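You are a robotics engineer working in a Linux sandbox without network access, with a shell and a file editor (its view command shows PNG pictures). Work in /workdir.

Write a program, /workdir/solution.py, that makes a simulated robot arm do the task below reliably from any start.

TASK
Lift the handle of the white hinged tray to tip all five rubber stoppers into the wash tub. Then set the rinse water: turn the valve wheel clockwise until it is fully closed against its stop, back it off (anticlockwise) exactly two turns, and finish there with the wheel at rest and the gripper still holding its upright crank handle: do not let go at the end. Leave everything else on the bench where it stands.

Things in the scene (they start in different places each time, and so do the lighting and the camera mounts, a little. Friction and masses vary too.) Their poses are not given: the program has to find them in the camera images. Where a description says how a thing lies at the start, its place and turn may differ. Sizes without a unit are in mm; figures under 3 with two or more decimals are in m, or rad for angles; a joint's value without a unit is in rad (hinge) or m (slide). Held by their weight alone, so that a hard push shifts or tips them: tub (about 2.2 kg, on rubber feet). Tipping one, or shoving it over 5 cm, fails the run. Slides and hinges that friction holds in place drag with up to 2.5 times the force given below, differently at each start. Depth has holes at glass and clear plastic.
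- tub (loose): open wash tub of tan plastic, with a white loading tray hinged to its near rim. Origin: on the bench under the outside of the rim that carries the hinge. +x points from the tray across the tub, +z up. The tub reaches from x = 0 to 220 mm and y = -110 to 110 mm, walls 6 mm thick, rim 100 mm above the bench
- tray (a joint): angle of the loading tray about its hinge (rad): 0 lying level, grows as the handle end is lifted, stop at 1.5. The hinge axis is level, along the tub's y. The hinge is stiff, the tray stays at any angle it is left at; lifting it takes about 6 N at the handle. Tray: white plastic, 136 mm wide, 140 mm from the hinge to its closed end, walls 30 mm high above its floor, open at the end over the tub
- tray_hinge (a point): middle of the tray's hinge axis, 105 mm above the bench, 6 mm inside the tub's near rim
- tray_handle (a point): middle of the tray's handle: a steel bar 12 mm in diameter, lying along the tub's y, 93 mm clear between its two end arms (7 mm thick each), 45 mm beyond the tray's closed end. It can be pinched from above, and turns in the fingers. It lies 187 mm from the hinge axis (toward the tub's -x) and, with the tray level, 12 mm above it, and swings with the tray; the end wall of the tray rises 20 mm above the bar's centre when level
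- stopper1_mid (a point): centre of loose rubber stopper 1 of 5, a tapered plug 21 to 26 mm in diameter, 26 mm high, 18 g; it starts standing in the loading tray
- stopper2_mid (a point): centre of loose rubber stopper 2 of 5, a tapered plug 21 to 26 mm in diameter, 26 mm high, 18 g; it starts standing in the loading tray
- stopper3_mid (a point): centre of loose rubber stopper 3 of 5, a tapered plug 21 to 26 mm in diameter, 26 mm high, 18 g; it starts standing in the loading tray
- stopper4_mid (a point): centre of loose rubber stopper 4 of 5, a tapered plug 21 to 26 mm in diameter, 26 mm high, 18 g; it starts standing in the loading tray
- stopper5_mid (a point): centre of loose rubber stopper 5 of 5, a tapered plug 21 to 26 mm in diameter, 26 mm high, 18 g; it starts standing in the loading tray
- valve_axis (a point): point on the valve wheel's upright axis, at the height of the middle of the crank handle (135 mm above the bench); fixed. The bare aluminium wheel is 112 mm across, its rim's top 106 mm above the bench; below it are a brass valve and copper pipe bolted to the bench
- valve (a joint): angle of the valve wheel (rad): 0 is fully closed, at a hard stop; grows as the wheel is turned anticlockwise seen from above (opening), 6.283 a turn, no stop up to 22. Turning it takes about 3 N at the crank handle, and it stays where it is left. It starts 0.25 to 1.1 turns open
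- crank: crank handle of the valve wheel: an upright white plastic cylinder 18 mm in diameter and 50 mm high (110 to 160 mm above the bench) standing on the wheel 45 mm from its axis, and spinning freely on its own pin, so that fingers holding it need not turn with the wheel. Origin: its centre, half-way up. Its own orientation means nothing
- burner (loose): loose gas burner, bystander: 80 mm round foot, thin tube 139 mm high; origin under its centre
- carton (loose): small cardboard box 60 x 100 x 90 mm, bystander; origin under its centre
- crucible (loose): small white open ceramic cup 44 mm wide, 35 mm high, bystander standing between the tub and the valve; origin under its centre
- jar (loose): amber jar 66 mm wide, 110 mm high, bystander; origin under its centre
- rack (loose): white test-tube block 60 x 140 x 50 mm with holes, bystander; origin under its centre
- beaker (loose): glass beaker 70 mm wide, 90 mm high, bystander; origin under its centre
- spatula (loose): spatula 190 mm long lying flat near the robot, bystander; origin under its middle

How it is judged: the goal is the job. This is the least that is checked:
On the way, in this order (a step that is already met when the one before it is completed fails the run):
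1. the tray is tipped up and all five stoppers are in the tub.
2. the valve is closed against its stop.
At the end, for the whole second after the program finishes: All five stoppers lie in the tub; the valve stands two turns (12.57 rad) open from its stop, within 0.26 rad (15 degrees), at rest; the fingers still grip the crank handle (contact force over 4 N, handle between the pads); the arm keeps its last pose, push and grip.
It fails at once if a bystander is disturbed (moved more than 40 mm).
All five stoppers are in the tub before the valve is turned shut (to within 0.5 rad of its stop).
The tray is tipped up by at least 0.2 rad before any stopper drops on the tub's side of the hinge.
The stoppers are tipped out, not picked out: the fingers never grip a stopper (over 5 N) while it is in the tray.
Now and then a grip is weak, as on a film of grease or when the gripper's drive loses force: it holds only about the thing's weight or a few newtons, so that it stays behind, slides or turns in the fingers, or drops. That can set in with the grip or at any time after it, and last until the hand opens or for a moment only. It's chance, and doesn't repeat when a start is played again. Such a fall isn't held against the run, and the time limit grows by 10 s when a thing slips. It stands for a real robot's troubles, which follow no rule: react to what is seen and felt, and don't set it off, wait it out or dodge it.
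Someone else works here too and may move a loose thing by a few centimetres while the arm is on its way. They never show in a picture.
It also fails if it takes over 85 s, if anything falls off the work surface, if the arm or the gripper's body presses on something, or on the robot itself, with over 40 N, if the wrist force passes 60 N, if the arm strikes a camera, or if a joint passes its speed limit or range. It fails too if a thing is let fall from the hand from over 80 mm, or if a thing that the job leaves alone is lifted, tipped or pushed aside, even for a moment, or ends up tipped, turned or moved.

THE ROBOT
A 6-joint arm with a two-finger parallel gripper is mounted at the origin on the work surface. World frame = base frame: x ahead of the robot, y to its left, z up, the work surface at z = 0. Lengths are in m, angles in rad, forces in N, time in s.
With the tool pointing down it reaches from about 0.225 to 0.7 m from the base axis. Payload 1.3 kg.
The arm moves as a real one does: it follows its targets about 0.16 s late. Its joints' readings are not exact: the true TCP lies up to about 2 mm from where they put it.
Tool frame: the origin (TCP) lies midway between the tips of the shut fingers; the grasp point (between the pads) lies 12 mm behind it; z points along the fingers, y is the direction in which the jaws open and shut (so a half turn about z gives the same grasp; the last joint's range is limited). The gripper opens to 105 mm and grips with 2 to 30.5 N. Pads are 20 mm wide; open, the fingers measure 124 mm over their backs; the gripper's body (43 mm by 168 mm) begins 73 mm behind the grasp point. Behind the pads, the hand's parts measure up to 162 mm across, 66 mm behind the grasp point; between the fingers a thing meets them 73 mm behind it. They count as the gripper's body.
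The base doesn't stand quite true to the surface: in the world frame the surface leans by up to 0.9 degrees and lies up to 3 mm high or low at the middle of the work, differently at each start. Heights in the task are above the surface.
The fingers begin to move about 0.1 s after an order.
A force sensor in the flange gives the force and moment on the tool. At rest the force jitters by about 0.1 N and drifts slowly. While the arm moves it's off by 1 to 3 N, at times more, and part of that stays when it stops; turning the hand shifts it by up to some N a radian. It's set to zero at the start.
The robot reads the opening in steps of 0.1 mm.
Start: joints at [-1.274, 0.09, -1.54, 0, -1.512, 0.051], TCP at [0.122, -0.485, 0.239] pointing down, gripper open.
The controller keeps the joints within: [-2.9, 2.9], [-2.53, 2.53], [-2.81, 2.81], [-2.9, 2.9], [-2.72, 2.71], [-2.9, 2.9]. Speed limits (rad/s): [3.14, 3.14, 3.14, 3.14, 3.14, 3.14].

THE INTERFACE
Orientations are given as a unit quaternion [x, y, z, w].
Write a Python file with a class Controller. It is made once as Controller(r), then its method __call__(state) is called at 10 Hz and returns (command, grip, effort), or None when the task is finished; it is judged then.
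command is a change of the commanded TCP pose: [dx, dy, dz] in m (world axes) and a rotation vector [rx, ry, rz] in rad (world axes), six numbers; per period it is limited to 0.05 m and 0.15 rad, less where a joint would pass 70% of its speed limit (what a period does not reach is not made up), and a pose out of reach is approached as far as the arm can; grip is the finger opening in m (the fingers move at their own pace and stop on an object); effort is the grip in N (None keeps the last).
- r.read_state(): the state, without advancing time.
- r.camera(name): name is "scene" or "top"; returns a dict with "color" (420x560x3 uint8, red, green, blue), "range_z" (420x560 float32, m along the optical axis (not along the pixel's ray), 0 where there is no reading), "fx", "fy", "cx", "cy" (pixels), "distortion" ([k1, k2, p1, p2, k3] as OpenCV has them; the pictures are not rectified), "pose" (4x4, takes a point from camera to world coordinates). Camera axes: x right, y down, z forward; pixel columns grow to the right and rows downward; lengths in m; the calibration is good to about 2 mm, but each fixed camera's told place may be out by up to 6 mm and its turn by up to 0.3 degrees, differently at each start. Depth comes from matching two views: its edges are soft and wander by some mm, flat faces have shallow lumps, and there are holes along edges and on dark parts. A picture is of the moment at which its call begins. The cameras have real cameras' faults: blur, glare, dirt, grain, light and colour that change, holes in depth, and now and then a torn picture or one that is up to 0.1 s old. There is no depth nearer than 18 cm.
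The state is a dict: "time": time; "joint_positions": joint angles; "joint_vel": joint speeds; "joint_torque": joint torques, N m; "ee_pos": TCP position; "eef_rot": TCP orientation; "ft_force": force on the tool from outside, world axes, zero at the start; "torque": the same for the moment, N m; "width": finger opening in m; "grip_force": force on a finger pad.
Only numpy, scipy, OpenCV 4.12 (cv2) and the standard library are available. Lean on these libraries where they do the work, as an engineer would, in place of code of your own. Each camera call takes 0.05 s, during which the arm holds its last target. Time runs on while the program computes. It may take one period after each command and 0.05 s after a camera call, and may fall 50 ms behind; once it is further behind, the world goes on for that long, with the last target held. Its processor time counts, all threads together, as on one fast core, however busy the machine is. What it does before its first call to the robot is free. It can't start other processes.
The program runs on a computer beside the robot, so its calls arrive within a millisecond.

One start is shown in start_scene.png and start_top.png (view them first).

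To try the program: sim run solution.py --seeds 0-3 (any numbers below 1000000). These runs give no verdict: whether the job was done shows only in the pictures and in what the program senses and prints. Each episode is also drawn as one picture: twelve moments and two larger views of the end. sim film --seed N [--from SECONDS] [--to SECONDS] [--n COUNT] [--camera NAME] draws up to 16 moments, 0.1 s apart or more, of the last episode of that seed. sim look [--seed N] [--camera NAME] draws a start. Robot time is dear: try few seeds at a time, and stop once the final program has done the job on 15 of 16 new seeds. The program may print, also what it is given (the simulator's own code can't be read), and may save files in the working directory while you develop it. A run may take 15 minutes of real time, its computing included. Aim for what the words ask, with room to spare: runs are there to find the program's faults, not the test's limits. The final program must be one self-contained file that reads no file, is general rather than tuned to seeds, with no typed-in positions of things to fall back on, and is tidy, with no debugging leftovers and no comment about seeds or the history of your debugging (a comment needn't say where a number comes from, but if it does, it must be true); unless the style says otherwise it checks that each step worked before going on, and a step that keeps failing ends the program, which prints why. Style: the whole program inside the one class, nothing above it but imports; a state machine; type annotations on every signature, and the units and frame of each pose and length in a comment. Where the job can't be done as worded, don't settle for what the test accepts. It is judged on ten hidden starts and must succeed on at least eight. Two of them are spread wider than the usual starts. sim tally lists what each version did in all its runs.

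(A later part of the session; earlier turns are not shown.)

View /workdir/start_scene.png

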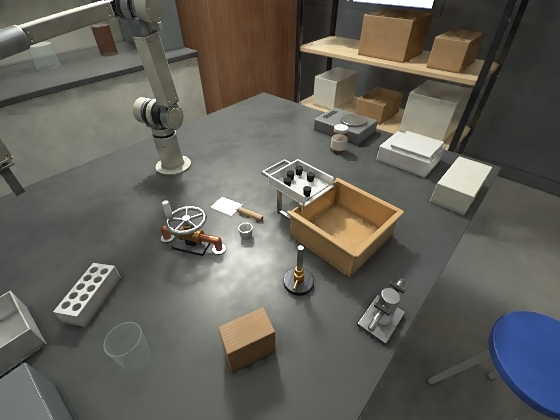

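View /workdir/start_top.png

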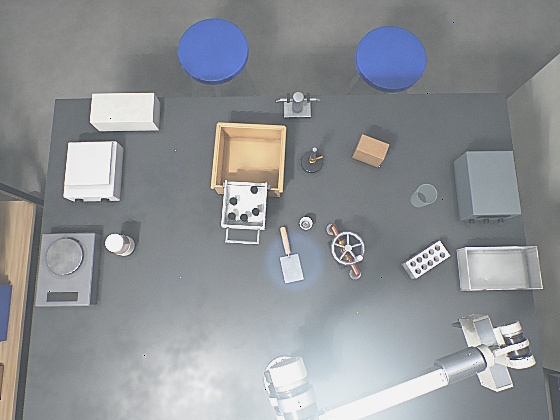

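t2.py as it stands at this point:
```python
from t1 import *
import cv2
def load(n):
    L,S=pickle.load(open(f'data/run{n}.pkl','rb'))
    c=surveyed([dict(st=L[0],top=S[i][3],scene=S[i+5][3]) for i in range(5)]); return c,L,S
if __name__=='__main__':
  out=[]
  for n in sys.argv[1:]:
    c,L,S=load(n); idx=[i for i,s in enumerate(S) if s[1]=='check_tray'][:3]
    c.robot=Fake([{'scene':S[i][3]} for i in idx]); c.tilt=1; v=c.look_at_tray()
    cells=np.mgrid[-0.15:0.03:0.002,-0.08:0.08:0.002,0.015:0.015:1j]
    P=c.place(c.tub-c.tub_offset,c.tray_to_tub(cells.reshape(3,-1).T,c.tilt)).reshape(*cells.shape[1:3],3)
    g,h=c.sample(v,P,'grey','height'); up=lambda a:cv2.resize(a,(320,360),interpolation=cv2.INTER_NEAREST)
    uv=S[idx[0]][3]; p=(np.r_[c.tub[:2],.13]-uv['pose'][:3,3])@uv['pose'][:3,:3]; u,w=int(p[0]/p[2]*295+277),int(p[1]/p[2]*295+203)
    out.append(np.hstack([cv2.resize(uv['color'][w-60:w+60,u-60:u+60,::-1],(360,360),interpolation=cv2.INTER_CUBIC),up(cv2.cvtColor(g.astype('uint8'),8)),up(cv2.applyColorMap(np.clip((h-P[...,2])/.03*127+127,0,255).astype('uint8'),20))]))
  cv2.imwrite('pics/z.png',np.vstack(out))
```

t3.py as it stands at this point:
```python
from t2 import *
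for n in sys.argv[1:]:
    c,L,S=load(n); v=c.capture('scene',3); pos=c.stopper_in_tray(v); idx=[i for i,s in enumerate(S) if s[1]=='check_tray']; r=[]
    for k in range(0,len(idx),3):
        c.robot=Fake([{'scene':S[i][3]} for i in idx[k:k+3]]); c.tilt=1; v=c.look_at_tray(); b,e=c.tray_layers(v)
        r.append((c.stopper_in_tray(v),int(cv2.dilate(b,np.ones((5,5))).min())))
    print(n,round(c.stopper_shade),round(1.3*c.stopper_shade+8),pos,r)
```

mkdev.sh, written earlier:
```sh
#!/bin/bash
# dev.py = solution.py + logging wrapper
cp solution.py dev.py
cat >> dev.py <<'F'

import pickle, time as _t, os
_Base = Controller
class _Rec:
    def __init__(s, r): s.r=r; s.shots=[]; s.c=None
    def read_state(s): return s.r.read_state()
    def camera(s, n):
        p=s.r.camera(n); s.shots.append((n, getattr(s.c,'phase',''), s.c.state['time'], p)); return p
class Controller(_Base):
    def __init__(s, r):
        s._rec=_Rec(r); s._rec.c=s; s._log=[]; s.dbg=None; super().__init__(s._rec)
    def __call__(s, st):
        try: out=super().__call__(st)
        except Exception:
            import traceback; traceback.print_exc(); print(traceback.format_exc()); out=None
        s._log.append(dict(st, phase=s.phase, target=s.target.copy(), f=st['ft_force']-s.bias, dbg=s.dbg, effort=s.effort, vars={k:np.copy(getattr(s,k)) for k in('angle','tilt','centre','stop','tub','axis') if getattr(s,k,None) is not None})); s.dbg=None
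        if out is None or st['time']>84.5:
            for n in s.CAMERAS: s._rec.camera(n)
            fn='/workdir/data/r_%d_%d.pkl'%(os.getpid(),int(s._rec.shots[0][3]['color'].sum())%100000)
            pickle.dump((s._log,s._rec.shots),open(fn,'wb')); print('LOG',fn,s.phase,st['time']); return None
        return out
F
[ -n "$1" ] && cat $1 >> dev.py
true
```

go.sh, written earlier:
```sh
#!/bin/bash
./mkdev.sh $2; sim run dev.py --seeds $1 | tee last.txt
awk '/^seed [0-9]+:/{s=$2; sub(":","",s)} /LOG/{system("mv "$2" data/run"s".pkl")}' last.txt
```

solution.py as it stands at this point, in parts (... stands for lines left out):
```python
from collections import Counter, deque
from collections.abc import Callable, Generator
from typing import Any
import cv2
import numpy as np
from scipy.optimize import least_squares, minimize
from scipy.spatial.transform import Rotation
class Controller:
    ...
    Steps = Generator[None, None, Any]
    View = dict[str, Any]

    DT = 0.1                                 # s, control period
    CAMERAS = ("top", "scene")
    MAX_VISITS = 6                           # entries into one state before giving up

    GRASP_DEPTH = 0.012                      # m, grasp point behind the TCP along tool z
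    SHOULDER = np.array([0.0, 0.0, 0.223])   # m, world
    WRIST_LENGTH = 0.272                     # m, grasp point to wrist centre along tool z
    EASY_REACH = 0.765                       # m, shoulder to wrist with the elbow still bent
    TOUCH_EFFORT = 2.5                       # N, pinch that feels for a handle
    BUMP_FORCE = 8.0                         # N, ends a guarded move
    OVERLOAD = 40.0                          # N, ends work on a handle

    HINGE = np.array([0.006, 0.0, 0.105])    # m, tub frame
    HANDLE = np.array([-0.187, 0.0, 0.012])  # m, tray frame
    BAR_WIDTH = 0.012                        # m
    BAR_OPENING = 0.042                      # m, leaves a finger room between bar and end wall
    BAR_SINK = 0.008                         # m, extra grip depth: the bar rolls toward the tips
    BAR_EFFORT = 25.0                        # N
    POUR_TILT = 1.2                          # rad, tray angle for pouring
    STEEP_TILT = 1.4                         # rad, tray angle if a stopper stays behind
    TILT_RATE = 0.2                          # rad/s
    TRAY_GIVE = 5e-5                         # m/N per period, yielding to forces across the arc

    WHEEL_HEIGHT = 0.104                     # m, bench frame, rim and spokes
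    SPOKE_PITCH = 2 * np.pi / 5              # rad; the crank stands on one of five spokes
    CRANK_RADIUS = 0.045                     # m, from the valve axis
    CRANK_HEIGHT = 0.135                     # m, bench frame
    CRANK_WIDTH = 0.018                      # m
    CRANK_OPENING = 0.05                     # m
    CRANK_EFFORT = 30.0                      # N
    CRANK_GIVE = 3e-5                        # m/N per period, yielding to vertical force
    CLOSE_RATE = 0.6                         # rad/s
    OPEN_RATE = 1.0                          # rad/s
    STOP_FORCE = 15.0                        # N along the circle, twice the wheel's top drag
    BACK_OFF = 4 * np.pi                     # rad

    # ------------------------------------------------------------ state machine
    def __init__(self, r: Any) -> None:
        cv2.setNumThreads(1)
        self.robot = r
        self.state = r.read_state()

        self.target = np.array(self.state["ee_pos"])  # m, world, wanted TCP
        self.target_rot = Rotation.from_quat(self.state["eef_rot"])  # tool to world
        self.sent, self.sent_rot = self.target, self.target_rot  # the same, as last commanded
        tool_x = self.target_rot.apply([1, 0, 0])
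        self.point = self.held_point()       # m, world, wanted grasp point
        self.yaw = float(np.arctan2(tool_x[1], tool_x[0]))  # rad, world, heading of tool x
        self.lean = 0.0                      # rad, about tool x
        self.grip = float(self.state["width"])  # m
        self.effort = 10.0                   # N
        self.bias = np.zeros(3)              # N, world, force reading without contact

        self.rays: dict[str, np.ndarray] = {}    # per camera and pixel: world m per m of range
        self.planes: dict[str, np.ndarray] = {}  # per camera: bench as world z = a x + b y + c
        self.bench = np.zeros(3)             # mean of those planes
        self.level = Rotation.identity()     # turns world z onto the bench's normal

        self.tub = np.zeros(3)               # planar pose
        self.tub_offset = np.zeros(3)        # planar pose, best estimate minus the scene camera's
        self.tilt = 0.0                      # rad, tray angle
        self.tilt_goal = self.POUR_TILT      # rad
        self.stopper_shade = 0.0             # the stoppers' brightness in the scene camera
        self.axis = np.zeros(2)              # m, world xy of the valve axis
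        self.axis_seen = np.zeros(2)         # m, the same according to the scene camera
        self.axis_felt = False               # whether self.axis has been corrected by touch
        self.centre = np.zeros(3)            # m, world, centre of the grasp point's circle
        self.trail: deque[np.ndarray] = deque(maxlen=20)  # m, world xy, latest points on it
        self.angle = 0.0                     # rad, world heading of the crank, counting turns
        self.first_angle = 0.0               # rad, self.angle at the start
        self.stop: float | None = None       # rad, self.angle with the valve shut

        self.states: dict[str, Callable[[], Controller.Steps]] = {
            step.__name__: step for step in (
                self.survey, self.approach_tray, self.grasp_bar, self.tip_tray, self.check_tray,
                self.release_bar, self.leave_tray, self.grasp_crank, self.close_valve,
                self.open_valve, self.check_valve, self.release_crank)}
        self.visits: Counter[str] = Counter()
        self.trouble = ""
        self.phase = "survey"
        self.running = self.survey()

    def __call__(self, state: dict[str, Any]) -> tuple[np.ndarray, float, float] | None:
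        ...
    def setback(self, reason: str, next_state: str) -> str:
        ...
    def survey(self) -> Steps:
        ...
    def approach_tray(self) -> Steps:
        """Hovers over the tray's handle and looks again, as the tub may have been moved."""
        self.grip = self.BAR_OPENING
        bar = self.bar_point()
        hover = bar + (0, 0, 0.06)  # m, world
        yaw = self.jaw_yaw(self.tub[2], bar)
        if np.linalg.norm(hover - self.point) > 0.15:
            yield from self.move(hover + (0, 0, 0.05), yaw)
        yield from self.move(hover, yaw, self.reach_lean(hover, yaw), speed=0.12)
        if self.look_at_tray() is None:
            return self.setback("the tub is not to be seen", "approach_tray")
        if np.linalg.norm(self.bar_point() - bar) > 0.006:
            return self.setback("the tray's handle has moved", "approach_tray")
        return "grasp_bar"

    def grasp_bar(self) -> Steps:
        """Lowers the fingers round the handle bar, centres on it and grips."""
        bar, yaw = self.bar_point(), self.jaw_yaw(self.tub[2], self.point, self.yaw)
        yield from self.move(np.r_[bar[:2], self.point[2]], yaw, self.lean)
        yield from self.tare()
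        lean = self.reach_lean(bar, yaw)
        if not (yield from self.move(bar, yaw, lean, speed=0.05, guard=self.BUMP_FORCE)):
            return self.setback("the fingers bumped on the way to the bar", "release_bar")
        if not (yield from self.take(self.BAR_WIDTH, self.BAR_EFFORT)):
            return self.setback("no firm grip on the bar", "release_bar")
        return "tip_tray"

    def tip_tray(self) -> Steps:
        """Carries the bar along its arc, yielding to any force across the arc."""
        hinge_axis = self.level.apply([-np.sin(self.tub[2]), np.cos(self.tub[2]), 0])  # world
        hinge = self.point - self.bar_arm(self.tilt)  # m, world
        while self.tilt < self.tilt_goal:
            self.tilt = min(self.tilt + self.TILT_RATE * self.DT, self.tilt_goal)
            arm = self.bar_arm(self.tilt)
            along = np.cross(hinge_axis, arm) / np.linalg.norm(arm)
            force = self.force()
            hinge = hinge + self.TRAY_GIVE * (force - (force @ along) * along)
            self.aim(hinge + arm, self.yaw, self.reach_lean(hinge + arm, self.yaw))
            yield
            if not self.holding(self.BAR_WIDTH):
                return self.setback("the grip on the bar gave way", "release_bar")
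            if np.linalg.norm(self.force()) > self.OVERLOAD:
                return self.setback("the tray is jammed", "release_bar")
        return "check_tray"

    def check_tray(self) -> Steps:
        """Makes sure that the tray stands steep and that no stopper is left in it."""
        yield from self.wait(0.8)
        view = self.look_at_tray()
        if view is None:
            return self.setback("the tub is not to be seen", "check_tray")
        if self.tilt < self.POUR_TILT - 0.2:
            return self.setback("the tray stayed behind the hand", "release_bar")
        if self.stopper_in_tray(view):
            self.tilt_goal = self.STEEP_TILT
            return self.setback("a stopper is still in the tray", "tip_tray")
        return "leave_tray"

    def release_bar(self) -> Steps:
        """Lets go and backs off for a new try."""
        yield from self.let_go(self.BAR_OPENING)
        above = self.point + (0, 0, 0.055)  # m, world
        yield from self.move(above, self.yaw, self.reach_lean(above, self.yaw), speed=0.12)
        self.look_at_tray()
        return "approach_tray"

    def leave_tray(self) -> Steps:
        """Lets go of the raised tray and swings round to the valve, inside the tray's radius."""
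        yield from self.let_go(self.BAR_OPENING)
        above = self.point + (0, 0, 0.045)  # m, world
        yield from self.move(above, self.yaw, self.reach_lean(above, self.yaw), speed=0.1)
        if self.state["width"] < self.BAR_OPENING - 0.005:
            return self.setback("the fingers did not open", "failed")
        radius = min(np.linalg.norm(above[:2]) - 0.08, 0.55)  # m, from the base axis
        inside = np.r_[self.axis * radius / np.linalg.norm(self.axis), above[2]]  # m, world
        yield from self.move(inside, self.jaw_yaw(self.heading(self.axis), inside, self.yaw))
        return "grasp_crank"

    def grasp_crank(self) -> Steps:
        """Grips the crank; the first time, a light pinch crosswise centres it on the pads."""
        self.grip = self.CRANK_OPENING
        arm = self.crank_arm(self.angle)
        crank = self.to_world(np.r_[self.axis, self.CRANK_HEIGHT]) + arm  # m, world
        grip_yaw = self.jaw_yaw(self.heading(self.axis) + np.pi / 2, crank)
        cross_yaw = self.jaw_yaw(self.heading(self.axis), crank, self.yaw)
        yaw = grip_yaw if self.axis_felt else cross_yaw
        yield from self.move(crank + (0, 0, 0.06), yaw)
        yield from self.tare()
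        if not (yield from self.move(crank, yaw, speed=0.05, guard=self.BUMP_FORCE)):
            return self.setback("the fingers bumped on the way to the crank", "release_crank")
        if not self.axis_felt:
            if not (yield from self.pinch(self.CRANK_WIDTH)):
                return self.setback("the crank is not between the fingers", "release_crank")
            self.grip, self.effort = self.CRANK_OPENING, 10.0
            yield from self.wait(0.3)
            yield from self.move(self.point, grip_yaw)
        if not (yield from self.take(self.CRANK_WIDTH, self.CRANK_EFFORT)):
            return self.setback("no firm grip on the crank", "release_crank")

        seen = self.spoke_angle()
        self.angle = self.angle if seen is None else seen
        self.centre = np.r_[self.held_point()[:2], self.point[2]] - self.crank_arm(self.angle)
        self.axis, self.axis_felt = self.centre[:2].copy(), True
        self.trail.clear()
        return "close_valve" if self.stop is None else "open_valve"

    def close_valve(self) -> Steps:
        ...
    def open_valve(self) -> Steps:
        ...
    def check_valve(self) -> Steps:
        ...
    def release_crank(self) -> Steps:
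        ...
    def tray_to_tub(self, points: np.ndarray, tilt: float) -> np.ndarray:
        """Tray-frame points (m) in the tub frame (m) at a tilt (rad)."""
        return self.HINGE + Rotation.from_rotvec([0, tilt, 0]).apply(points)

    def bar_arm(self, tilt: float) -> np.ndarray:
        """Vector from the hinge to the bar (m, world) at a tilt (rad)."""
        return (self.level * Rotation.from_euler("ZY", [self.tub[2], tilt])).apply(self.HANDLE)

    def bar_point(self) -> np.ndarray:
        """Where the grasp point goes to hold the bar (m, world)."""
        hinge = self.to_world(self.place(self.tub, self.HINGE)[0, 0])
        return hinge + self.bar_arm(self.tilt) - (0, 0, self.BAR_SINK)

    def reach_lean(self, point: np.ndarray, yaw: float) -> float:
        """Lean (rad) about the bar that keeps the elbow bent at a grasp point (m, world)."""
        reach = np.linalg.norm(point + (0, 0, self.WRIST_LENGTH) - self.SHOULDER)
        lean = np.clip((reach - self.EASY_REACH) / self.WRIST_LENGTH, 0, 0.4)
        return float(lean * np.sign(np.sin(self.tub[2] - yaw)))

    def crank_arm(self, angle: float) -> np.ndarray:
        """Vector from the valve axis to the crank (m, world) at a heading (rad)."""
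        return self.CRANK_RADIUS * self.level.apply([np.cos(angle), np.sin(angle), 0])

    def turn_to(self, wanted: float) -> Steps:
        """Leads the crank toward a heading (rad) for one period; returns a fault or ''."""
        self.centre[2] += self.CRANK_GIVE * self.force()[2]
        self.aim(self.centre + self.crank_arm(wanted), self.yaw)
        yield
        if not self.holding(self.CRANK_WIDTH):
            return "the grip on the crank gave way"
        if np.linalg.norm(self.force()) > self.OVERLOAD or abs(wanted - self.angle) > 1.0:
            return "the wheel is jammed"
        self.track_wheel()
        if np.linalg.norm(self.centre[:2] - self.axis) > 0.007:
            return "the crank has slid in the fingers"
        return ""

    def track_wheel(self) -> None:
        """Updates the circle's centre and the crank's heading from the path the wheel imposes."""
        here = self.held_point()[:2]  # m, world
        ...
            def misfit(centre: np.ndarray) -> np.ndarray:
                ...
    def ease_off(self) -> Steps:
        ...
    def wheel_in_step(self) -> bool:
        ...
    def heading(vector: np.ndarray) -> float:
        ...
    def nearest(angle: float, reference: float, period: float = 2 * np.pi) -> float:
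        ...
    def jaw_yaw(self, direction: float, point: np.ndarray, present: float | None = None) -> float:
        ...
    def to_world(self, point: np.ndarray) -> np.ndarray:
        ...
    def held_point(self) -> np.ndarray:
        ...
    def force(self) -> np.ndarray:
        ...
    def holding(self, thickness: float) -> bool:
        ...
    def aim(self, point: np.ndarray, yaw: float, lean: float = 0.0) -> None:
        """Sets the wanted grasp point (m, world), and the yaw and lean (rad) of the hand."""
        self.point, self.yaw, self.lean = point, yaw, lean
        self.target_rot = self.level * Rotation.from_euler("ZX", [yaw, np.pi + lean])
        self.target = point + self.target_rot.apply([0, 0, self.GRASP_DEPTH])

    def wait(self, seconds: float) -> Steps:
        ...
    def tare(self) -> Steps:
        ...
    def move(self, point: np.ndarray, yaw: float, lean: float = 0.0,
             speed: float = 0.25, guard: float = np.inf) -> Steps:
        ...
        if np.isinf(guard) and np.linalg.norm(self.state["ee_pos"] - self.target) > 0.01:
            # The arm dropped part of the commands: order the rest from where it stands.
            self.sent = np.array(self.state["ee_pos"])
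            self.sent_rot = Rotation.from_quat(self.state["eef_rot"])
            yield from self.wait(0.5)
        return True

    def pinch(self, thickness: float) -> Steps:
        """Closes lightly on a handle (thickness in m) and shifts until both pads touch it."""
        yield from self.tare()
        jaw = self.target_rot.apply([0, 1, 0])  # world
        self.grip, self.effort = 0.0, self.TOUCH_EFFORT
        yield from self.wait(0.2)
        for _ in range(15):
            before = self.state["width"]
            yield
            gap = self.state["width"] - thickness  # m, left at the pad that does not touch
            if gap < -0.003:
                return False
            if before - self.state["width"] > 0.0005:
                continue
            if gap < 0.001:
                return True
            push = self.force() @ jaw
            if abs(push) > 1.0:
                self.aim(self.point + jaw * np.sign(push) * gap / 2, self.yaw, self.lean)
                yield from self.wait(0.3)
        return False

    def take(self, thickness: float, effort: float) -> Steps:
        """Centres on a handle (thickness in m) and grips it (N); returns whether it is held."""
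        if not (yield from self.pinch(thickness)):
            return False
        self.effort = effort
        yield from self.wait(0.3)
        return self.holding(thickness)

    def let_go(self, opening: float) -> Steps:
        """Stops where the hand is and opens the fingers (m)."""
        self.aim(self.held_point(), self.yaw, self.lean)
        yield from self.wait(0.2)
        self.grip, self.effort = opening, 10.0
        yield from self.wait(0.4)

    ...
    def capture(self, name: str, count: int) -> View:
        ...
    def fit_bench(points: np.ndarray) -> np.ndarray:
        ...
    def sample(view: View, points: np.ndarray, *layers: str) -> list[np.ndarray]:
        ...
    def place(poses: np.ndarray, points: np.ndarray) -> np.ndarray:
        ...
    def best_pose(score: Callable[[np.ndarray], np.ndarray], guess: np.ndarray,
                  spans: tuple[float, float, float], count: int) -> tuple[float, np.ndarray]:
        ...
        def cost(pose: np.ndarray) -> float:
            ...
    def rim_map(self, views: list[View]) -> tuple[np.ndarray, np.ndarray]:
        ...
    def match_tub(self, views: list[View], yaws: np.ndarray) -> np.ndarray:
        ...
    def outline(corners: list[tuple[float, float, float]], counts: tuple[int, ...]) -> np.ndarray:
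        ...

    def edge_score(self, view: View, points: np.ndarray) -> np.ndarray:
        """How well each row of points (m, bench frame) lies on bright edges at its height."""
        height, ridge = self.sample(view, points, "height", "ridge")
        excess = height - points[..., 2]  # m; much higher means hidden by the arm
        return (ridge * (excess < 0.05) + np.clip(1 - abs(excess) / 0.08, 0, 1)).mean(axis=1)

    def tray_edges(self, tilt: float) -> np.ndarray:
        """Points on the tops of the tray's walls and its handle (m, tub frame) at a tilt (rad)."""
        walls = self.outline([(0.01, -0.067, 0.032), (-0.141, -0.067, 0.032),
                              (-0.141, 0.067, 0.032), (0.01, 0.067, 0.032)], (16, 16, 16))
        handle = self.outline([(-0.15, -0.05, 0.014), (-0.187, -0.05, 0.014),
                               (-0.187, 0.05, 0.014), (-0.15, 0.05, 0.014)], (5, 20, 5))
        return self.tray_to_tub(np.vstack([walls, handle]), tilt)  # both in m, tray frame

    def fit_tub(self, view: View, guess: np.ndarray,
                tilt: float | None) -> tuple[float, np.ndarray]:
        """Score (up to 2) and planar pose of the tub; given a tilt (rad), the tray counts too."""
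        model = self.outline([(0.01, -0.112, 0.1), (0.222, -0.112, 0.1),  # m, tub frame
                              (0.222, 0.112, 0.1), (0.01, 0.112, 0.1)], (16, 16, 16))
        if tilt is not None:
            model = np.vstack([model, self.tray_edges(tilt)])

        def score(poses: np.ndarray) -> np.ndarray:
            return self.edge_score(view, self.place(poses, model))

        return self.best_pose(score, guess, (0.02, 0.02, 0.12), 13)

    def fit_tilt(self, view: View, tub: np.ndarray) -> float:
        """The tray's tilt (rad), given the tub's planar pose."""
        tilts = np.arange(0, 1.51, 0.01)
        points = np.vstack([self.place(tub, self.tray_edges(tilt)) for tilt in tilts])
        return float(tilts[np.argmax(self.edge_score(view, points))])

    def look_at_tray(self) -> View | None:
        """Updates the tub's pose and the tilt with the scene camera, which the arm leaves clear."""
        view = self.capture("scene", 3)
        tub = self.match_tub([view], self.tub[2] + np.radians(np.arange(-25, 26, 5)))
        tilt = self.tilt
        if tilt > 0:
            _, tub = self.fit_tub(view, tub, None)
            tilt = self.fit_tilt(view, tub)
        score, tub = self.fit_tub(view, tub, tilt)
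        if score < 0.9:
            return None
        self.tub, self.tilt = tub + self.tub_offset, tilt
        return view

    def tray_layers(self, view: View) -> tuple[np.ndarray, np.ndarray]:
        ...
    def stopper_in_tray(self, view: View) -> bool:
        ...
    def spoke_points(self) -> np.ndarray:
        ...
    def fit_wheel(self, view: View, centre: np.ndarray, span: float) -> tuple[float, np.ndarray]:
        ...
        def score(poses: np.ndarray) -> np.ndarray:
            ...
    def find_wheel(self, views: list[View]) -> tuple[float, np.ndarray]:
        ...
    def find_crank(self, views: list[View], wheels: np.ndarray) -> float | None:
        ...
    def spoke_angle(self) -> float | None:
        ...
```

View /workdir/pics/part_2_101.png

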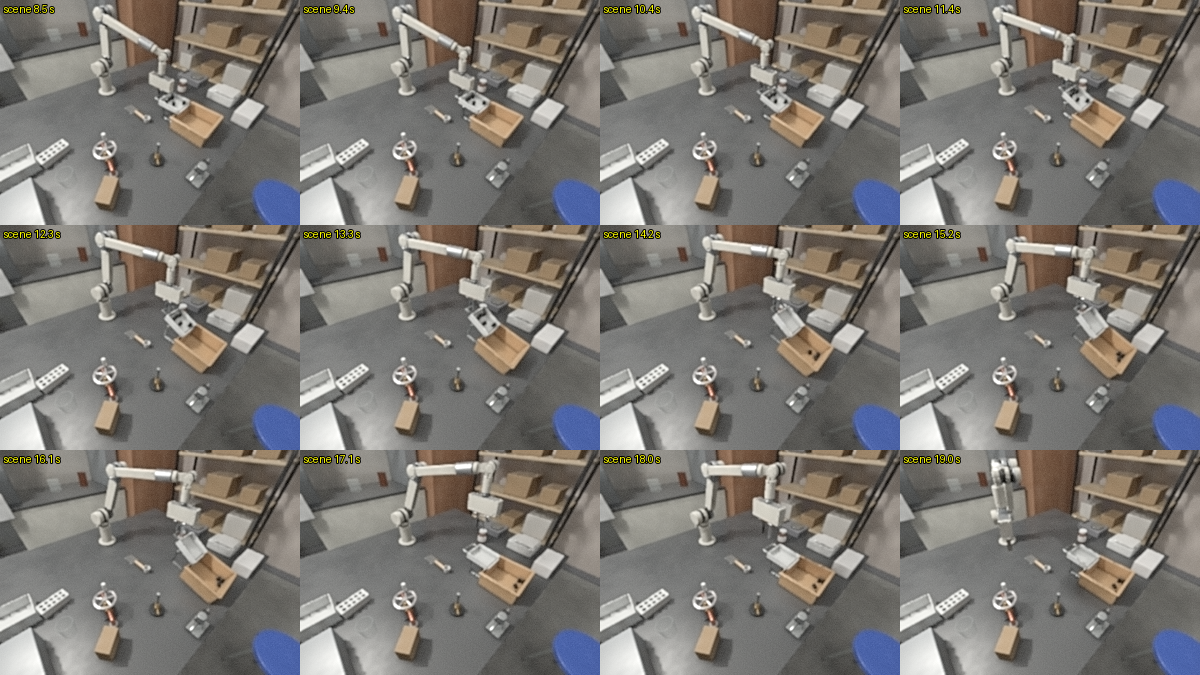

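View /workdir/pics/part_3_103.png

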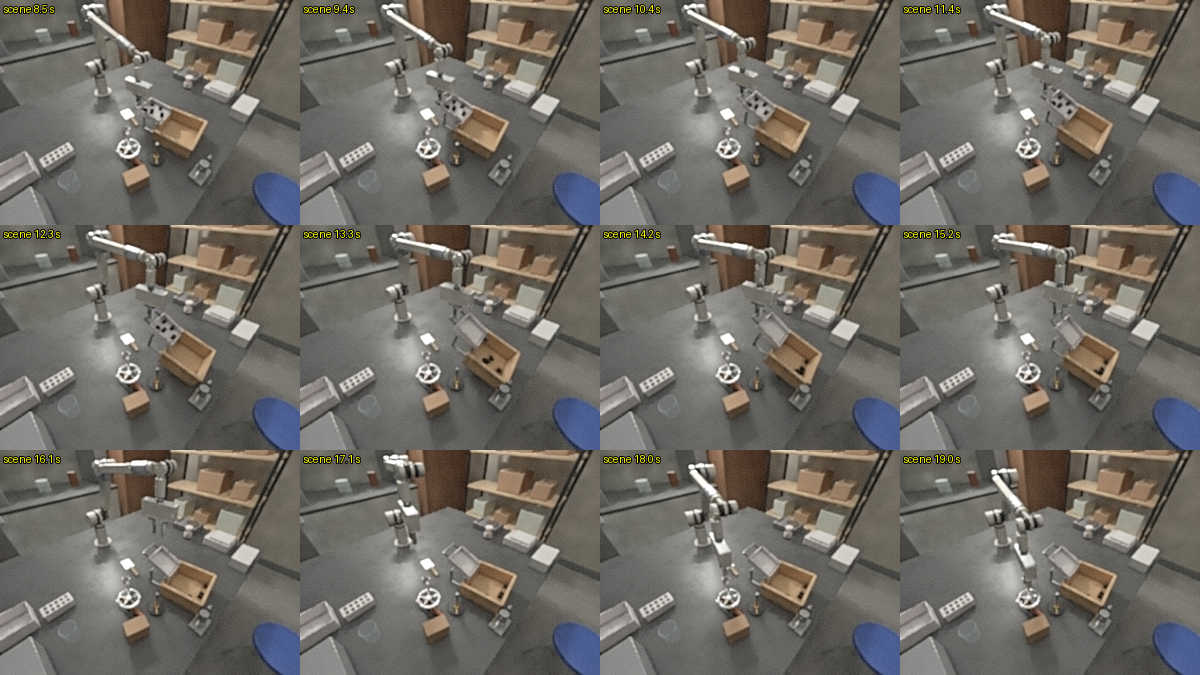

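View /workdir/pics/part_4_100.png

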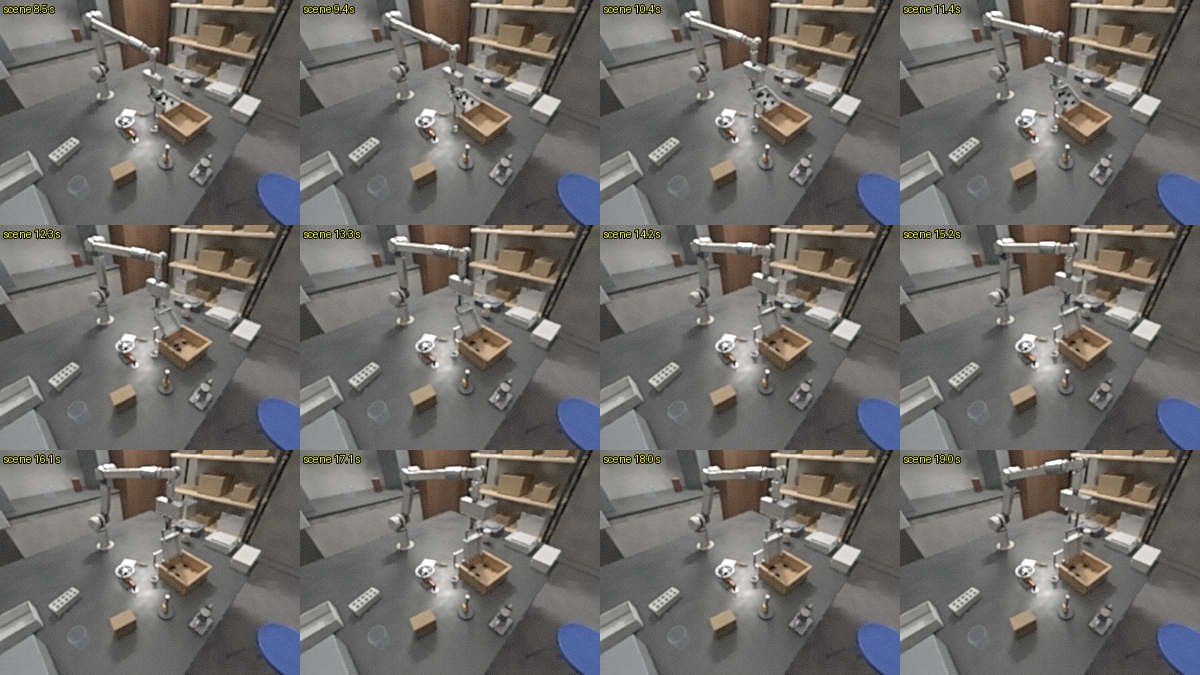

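```bash
cd /workdir; cat spy.py > fault.py; cat >> fault.py <<'E'

_Spy = Controller
class Controller(_Spy):
    def tip_tray(s):
        s.tilt_goal=.6; yield from super().tip_tray(); return 'failed'
    def check_tray(s): yield; return 'failed'
E
./go.sh 101 fault.py >/dev/null; ./go.sh 103 fault.py > /dev/null; cat > a2.py <<'E'
import pickle,numpy as np,sys
from scipy.spatial.transform import Rotation as R
np.set_printoptions(precision=2,suppress=True,linewidth=220)
for n in sys.argv[1:]:
    L,S=pickle.load(open(f'data/run{n}.pkl','rb'))
    i0=[i for i,l in enumerate(L) if l['phase']=='tip_tray'][0]; T=[l for l in L if l['phase']=='tip_tray'][:60]
    j=max(i for i in range(i0) if L[i]['width']>.04 and np.abs(L[i]['joint_vel']).max()<.04); m0=L[j]['torque']; f0=L[j]['ft_force']
    yaw=T[0]['vars']['tub'][2]; ux=np.array([np.cos(yaw),np.sin(yaw),0]); uy=np.array([-ux[1],ux[0],0])
    P=np.array([l['ee_pos']-R.from_quat(l['eef_rot']).apply([0,0,.02]) for l in T]); x=(P-P[0])@ux-.187; z=P[:,2]-P[0,2]+.012; a=np.arctan2(z,-x)
    F=np.array([l['ft_force']-f0 for l in T]); M=np.array([l['torque']-m0 for l in T])@uy
    Ft=-(F@ux*np.sin(a)+F[:,2]*np.cos(a)); Fr=-(F@ux*np.cos(a)-F[:,2]*np.sin(a))
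    b=lambda v:v[:len(v)//6*6].reshape(-1,6).mean(1)
    V=[l for l in L if l['phase']=='open_valve'][10:-25]
    fv=np.mean([-l['f'][:2]@[-np.sin(l['vars']['angle']),np.cos(l['vars']['angle'])] for l in V]) if V else 0
    print(n,'valve %.1f'%fv,'\n ang',b(a-.064),'\n rad',b(np.hypot(x,z))*1e3,'\n Ft',b(Ft),'\n Fr',b(Fr),'\n Fx',b(F@ux),'\n My',b(M))
E
python3 a2.py 1 2 4 5 6 7 8 12 13 101 103
```

```text
1 valve 3.7 
 ang [0.01 0.11 0.26 0.4  0.52 0.64 0.76 0.88 1.   1.12] 
 rad [188.53 188.62 186.56 188.13 189.06 189.42 189.87 190.43 191.06 191.73] 
 Ft [5.77 9.38 9.22 9.54 9.38 8.59 8.21 8.31 8.26 8.06] 
 Fr [-6.2   1.05  1.66  3.    1.08  0.24 -0.12 -0.42 -0.81 -0.53] 
 Fx [ 5.75 -2.61 -4.52 -6.92 -6.08 -5.75 -5.94 -6.49 -6.81 -7.25] 
 My [-0.97  0.6   1.02  1.37  1.2   1.19  1.22  1.32  1.37  1.43]
2 valve 6.4 
 ang [0.02 0.15 0.27 0.4  0.52 0.64 0.75 0.87 0.99 1.11] 
 rad [187.85 187.51 187.59 188.74 189.21 189.88 190.66 191.51 192.41 193.34] 
 Ft [7.2  8.31 8.43 7.84 7.93 7.65 7.34 7.35 7.62 7.25] 
 Fr [-3.14  2.21  2.23 -0.27  0.92  0.49  0.81  0.4   0.22  0.35] 
 Fx [ 2.48 -3.88 -4.89 -3.31 -5.1  -5.31 -5.91 -6.15 -6.74 -6.82] 
 My [-0.14  0.88  1.14  0.79  1.12  1.18  1.24  1.3   1.38  1.42]
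4 valve 5.5 
 ang [0.01 0.13 0.26 0.39 0.5  0.62 0.74 0.86 0.98 1.1 ] 
 rad [188.19 188.26 187.97 188.07 188.26 188.77 189.37 190.09 190.88 191.72] 
 Ft [4.23 8.76 8.45 8.22 8.12 8.05 7.84 7.47 7.55 7.34] 
 Fr [-3.12  2.03  2.84 -0.17  1.64  1.99  0.87  1.44  1.08  1.79] 
 Fx [ 2.77 -3.63 -5.4  -3.44 -5.73 -6.64 -6.27 -6.83 -7.09 -7.44] 
 My [-0.52  0.76  1.04  0.75  1.16  1.21  1.25  1.37  1.43  1.45]
5 valve 4.9 
 ang [0.01 0.13 0.26 0.39 0.51 0.63 0.75 0.87 0.99 1.11] 
 rad [187.95 188.02 187.33 187.98 188.07 187.94 187.73 187.65 187.56 187.47] 
 Ft [2.08 9.27 9.22 8.69 8.84 8.36 8.27 7.77 8.08 7.76] 
 Fr [ 0.4   1.33  1.46 -0.46  0.47 -0.5  -1.3  -1.76 -2.02 -2.03] 
 Fx [-0.61 -3.09 -4.36 -3.44 -5.18 -4.95 -5.1  -5.19 -6.   -6.36] 
 My [0.25 0.77 1.01 0.91 1.16 1.14 1.14 1.16 1.26 1.35]
6 valve 6.9 
 ang [0.01 0.13 0.26 0.39 0.51 0.63 0.75 0.87 0.99 1.11] 
 rad [188.02 187.87 187.57 187.77 187.84 188.32 188.92 189.65 190.46 191.32] 
 Ft [2.35 8.63 8.67 8.55 8.01 7.62 7.53 7.74 7.37 7.14] 
 Fr [-0.39  2.15  2.99  0.52  1.56  1.19  1.1   0.76  1.22  1.02] 
 Fx [ 0.18 -3.74 -5.6  -4.23 -5.63 -5.77 -6.23 -6.66 -7.02 -6.98] 
 My [0.08 0.92 1.11 0.91 1.18 1.23 1.28 1.37 1.44 1.47]
7 valve 4.8 
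 ang [0.01 0.13 0.26 0.39 0.51 0.63 0.75 0.87 0.98 1.1 ] 
 rad [188.16 188.41 188.5  189.21 189.84 190.58 191.41 192.32 193.28 194.24] 
 Ft [3.3  8.34 8.43 8.39 8.26 7.75 7.34 7.48 7.52 6.91] 
 Fr [-2.42  2.39  3.1   0.51  1.82  0.84  1.1   0.27  0.57  0.5 ] 
 Fx [ 2.14 -3.91 -5.59 -4.12 -5.98 -5.58 -6.07 -6.16 -6.8  -6.53] 
 My [-0.27  0.92  1.15  0.95  1.27  1.23  1.3   1.35  1.43  1.43]
8 valve 4.7 
 ang [0.03 0.15 0.28 0.41 0.52 0.64 0.76 0.88 1.   1.12] 
 rad [187.71 186.82 186.23 187.06 187.1  186.9  186.82 186.71 186.64 186.56] 
 Ft [8.74 8.79 9.06 9.26 8.69 8.07 8.25 8.26 7.87 7.68] 
 Fr [-3.68  0.62  0.29  0.38  0.13 -0.72 -1.55 -1.63 -2.3  -2.72] 
 Fx [ 2.85 -2.46 -3.31 -4.51 -4.91 -4.7  -5.   -5.74 -5.77 -6.09] 
 My [-0.25  0.77  0.87  1.07  1.12  1.08  1.15  1.22  1.24  1.32]
12 valve 5.3 
 ang [0.01 0.14 0.27 0.39 0.51 0.63 0.75 0.87 0.98 1.1 ] 
 rad [187.9  188.37 188.66 189.42 189.83 190.08 190.37 190.64 190.88 191.02] 
 Ft [ 4.34 10.11  9.98 10.45  9.86  9.49  8.99  9.58  8.72  8.34] 
 Fr [-0.12  2.22  1.56 -1.31 -3.04 -0.96 -1.47 -2.2  -2.41 -2.92] 
 Fx [-0.28 -4.19 -4.75 -3.47 -2.81 -5.31 -5.51 -6.37 -6.34 -6.46] 
 My [0.13 0.79 0.99 0.7  0.68 1.06 1.11 1.14 1.2  1.31]
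13 valve 3.9 
 ang [0.02 0.14 0.27 0.4  0.52 0.64 0.76 0.88 0.99 1.11] 
 rad [188.22 188.11 187.47 188.77 189.12 189.57 190.1  190.73 191.43 192.16] 
 Ft [6.95 8.43 8.07 7.77 7.62 7.27 7.74 7.12 6.98 6.91] 
 Fr [-4.55  1.98  2.41  0.88  1.31  0.2   0.12  0.36 -0.    0.24] 
 Fx [ 3.92 -3.65 -4.94 -4.3  -5.28 -4.84 -5.72 -5.96 -6.08 -6.46] 
 My [-0.41  0.86  1.14  1.02  1.16  1.1   1.23  1.29  1.35  1.4 ]
101 valve 0.0 
 ang [0.02 0.13 0.27 0.4  0.52] 
 rad [187.81 187.81 186.11 187.1  187.76] 
 Ft [8.15 9.29 8.8  8.82 8.61] 
 Fr [-7.01 -1.17 -0.82  0.05  0.02] 
 Fx [ 6.25 -0.62 -2.17 -4.01 -4.77] 
 My [-0.7   0.5   0.85  1.11  1.14]
103 valve 0.0 
 ang [0.01 0.11 0.26 0.39 0.51] 
 rad [187.68 187.98 185.8  186.25 186.41] 
 Ft [1.82 8.92 8.95 9.51 8.78] 
 Fr [-1.85 -2.03  0.05  0.7  -0.39] 
 Fx [ 1.65  0.51 -2.91 -4.79 -4.46] 
 My [-0.18  0.21  0.87  1.11  1.11]
```

```bash
cd /workdir; cp solution.py v1.py; python3 - <<'E'
s=open('solution.py').read()
def rep(a,b):
    global s
    assert s.count(a)==1,(s.count(a),a); s=s.replace(a,b)
def between(a,b,new):
    global s
    i=s.index(a); j=s.index(b,i); s=s[:i]+new+s[j:]
rep("    GRASP_DEPTH = 0.012                      # m, grasp point behind the TCP along tool z\n",
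    "    GRASP_DEPTH = 0.02                       # m, grasp point behind the TCP; deep, as the bar rolls\n")
rep("WRIST_LENGTH = 0.272","WRIST_LENGTH = 0.264")
rep("    BAR_SINK = 0.008                         # m, extra grip depth: the bar rolls toward the tips\n    BAR_EFFORT = 25.0                        # N\n","")
rep("    CRANK_EFFORT = 30.0                      # N\n","")
rep("    BUMP_FORCE =","    FIRM_EFFORT = 30.0                       # N, grip for working a handle\n    BUMP_FORCE =")
rep("    CRANK_HEIGHT = 0.135                     # m, bench frame\n","    CRANK_GRASP_HEIGHT = 0.143               # m, bench frame; the pads then span its middle\n")
rep("self.CRANK_HEIGHT]","self.CRANK_GRASP_HEIGHT]")
rep("self.take(self.BAR_WIDTH, self.BAR_EFFORT)","self.take(self.BAR_WIDTH)")
rep("self.take(self.CRANK_WIDTH, self.CRANK_EFFORT)","self.take(self.CRANK_WIDTH)")
rep('''thickness: float, effort: float) -> Steps:
        """Centres on a handle (thickness in m) and grips it (N); returns''','''thickness: float) -> Steps:
        """Centres on a handle (thickness in m) and grips it; returns''')
rep("        self.effort = effort\n","        self.effort = self.FIRM_EFFORT\n")
rep("    TRAY_GIVE =",'''    STROKE = 0.4                             # rad of tilt per stroke
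    TWIST_LEAD = 0.08                        # rad that the hand turns before the tray does
    TWIST_RATIO = 1.25                       # rad that the hand turns per rad of tilt
    TRAY_GIVE =''')
rep("        self.lean = 0.0                      # rad, about tool x","        self.lean = 0.0                      # rad about the tub's y, fingers toward its +x")
rep("        self.tilt_goal = self.POUR_TILT      # rad\n","        self.tilt_goal = self.POUR_TILT      # rad\n        self.hinge = np.zeros(3)             # m, world, centre of the grasp point's arc\n")
rep("hover = bar + (0, 0, 0.06)","hover = bar + (0, 0, 0.06)")
rep("yield from self.move(hover, yaw, self.reach_lean(hover, yaw), speed=0.12)","yield from self.move(hover, yaw, self.reach_lean(hover), speed=0.12)")
rep("lean = self.reach_lean(bar, yaw)","lean = self.reach_lean(bar)")
s=s.replace("self.reach_lean(above, self.yaw)","self.reach_lean(above)")
rep("above = self.point + (0, 0, 0.055)","above = self.point + (0, 0, 0.055)")
rep("self.crank_arm(self.angle)\n        crank =","self.crank_arm(self.angle)\n        crank =")
between('    def tip_tray(','    def check_tray','''    def tip_tray(self) -> Steps:
        """Raises the tray in strokes, checking after each that the tub still stands flat.

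        The hinge is stiff enough for a plain lift to lever the tub over. So in each stroke
        the hand turns faster than the tray, and the pads' friction on the bar helps to turn
        the hinge. Between strokes the hand swings back while the tray stays put.
        """
        self.hinge = self.point - self.bar_arm(self.tilt)
        while self.tilt < self.tilt_goal - 0.01:
            start, end = self.tilt, min(self.tilt + self.STROKE, self.tilt_goal)  # rad
            last_lean = self.reach_lean(self.hinge + self.bar_arm(end), least=-0.2)
            first_lean = last_lean + self.TWIST_RATIO * (end - start)
            fault = ((yield from self.swing(start, first_lean + self.TWIST_LEAD))
                     or (yield from self.swing(start, first_lean))
                     or (yield from self.swing(end, last_lean)))
            if fault:
                return self.setback(fault, "release_bar")
            yield from self.wait(0.2)
            if self.tub_pitch() > 0.07:
                yield from self.swing(start, last_lean)
                return self.setback("the tub rocks instead of the tray rising", "release_bar")
        return "check_tray"

''')
rep("        yield from self.wait(0.8)\n        view = self.look_at_tray()","        yield from self.wait(0.4)\n        view = self.look_at_tray()")
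between('    def bar_point(','    def crank_arm','''    def bar_point(self) -> np.ndarray:
        """Middle of the handle bar (m, world)."""
        return self.to_world(self.place(self.tub, self.HINGE)[0, 0]) + self.bar_arm(self.tilt)

    def reach_lean(self, point: np.ndarray, least: float = 0.0) -> float:
        """Smallest lean (rad) that keeps the elbow bent at a grasp point (m, world)."""
        reach = np.linalg.norm(point + (0, 0, self.WRIST_LENGTH) - self.SHOULDER)  # m
        return float(np.clip((reach - self.EASY_REACH) / self.WRIST_LENGTH, least, 0.4))

    def swing(self, tilt: float, lean: float) -> Steps:
        """Takes the held bar to a tilt and the hand to a lean (rad); returns a fault or ''."""
        seconds = max(abs(tilt - self.tilt) / self.TILT_RATE, abs(lean - self.lean) / self.LEAN_RATE)
        path = np.linspace((self.tilt, self.lean), (tilt, lean), int(seconds / self.DT) + 2)
        for self.tilt, lean_now in path[1:]:
            arm = self.bar_arm(self.tilt)
            along = self.bar_arm(self.tilt + np.pi / 2) / np.linalg.norm(arm)
            force = self.force()
            self.hinge += self.TRAY_GIVE * (force - (force @ along) * along)
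            self.aim(self.hinge + arm, self.yaw, lean_now)
            yield
            if not self.holding(self.BAR_WIDTH):
                return "the grip on the bar gave way"
            if np.linalg.norm(self.force()) > self.OVERLOAD:
                return "the tray is jammed"
        return ""

''')
rep("    STROKE =","    LEAN_RATE = 0.45                         # rad/s\n    STROKE =")
rep('''        self.target_rot = self.level * Rotation.from_euler("ZX", [yaw, np.pi + lean])
''','''        leaning = Rotation.from_rotvec(lean * np.array([np.sin(self.tub[2]), -np.cos(self.tub[2]), 0]))
        self.target_rot = self.level * leaning * Rotation.from_euler("ZX", [yaw, np.pi])
''')
between('''        model = self.outline([(0.01, -0.112''','        if tilt is not None','        model = self.rim_edges()\n')
rep("    def tray_edges(",'''    def rim_edges(self) -> np.ndarray:
        """Points on the three free sides of the tub's rim (m, tub frame)."""
        return self.outline([(0.01, -0.112, 0.1), (0.222, -0.112, 0.1),
                             (0.222, 0.112, 0.1), (0.01, 0.112, 0.1)], (16, 16, 16))

    def tray_edges(''')
rep("    def look_at_tray(",'''    def tub_pitch(self) -> float:
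        """How far (rad) the tub is seen to be rocked up on its far bottom edge."""
        view = self.capture("scene", 2)
        edge = np.array([0.22, 0.0, 0.0])  # m, tub frame
        pitches = np.arange(0, 0.5, 0.01)
        rims = [edge + Rotation.from_rotvec([0, pitch, 0]).apply(self.rim_edges() - edge)
                for pitch in pitches]
        points = np.vstack([self.place(self.tub - self.tub_offset, rim) for rim in rims])
        return float(pitches[np.argmax(self.edge_score(view, points))])

    def look_at_tray(''')
open('solution.py','w').write(s)
E
cat > t3.py <<'E'
from t2 import *
for n in sys.argv[1:]:
    c,L,S=load(n); a=c.tub_pitch(); last=[s for s in S if s[0]=='scene'][-1]; c.robot=Fake([{'scene':last[3]}]); print(n,a,c.tub_pitch())
E
python3 t3.py 101 103 1 2 3 4 5 6 7 8 12 13
python3 - <<'E'
s=open('/workdir/spy.py').read()
s=s[:s.index('    def check_tray')]+'''    def tub_pitch(s):
        p=super().tub_pitch(); print('  t%.1f pitch'%s.state['time'],p,'tilt %.2f'%s.tilt); return p
    def swing(s,tilt,lean):
        n=len(s._log); t0=s.tilt; out=yield from super().swing(tilt,lean); L=s._log[n:]
        if tilt>t0+.1 and len(L)>8:
            L=L[6:]; al=[s.bar_arm(l['vars']['tilt']+np.pi/2-.04)/.187 for l in L]; Ft=[-l['f']@a for l,a in zip(L,al)]
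            print('  stroke Ft mean %.1f max %.1f'%(np.mean(Ft),max(Ft)),'r %.1f'%(1e3*np.linalg.norm(s.held_point()-s._h0)))
        return out
    def take(s,w):
        out=yield from super().take(w); s._h0=s.held_point()-s.bar_arm(s.tilt); return out
'''
open('/workdir/spy.py','w').write(s)
E
cat spy.py > fault.py; cat >> fault.py <<'E'
    def grasp_crank(s):
        yield; return 'failed'
E
./mkdev.sh fault.py; for s in 101 103 107; do ./go.sh $s fault.py; done
```

```text
101 0.0 0.15
103 0.0 0.15
1 0.0 0.0
2 0.01 0.0
3 0.0 0.0
4 0.01 0.0
5 0.0 0.0
6 0.0 0.0
7 0.0 0.0
8 0.0 0.0
12 0.0 0.0
13 0.0 0.0
seed 101: ran (25.93 s, 0.23 s of it while the program computed)
  peaks (forces smoothed over 0.04 s; joint_speed as a share of its limit): {'wrist_N': 14.04, 'joint_speed': 0.23}
  printed:
      t5.3 approach_tray look [0.63  0.185 0.078] [ 0.6  0.3 -6.9] tilt 0.00->0.00
      t8.4 pinch True [-3.7 -1.1 -1.5]
      stroke Ft mean 5.8 max 7.5 r 188.3
      t12.1 pitch 0.0 tilt 0.40
      stroke Ft mean 5.3 max 6.6 r 187.9
      t16.0 pitch 0.0 tilt 0.80
      stroke Ft mean 4.5 max 5.7 r 186.1
      t19.8 pitch 0.0 tilt 1.20
      tip force med 6.0 max 14.3
      t20.3 check_tray look [0.631 0.185 0.071] [-3.6 -2.3 30.6] tilt 1.20->1.20
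    Giving up: .
    LOG /workdir/data/r_32524_7984.pkl failed 24.5333
seed 101 drawn, picture: /workdir/pics/film_34_101.png
1 run
seed 103: ran (23.5 s, 0.2 s of it while the program computed)
  peaks (forces smoothed over 0.04 s; joint_speed as a share of its limit): {'wrist_N': 18.94, 'joint_speed': 0.24}
  printed:
      t4.6 approach_tray look [0.618 0.038 0.176] [ 0.5 -0.2 -2.5] tilt 0.00->0.00
      t7.2 pinch True [-0.7 -0.7  0.9]
      stroke Ft mean 5.7 max 6.8 r 189.0
      t10.9 pitch 0.0 tilt 0.40
      stroke Ft mean 6.2 max 7.3 r 188.6
      t14.8 pitch 0.0 tilt 0.80
      stroke Ft mean 4.8 max 6.3 r 186.9
      t18.6 pitch 0.0 tilt 1.20
      tip force med 6.6 max 18.5
      t19.1 check_tray look [0.619 0.038 0.173] [-2.1 -2.1 17.7] tilt 1.20->1.14
    Giving up: .
    LOG /workdir/data/r_1525_24709.pkl failed 22.1
seed 103 drawn, picture: /workdir/pics/film_35_103.png
1 run
seed 107: ran (25.07 s, 0.17 s of it while the program computed)
  peaks (forces smoothed over 0.04 s; joint_speed as a share of its limit): {'wrist_N': 11.56, 'joint_speed': 0.21}
  printed:
      t5.4 approach_tray look [0.616 0.14  0.211] [ 0.4 -0.1  2.8] tilt 0.00->0.00
      t8.4 pinch True [-3.7 -1.7 -1.2]
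      stroke Ft mean 5.7 max 7.1 r 189.1
      t12.1 pitch 0.0 tilt 0.40
      stroke Ft mean 5.2 max 6.6 r 188.8
      t16.0 pitch 0.0 tilt 0.80
      stroke Ft mean 4.8 max 6.6 r 187.8
      t19.8 pitch 0.0 tilt 1.20
      tip force med 6.2 max 11.9
      t20.3 check_tray look [0.617 0.14  0.214] [-5.  -0.2  6.2] tilt 1.20->1.21
    Giving up: .
    LOG /workdir/data/r_2929_17819.pkl failed 23.6667
seed 107 drawn, picture: /workdir/pics/film_36_107.png
1 run
```

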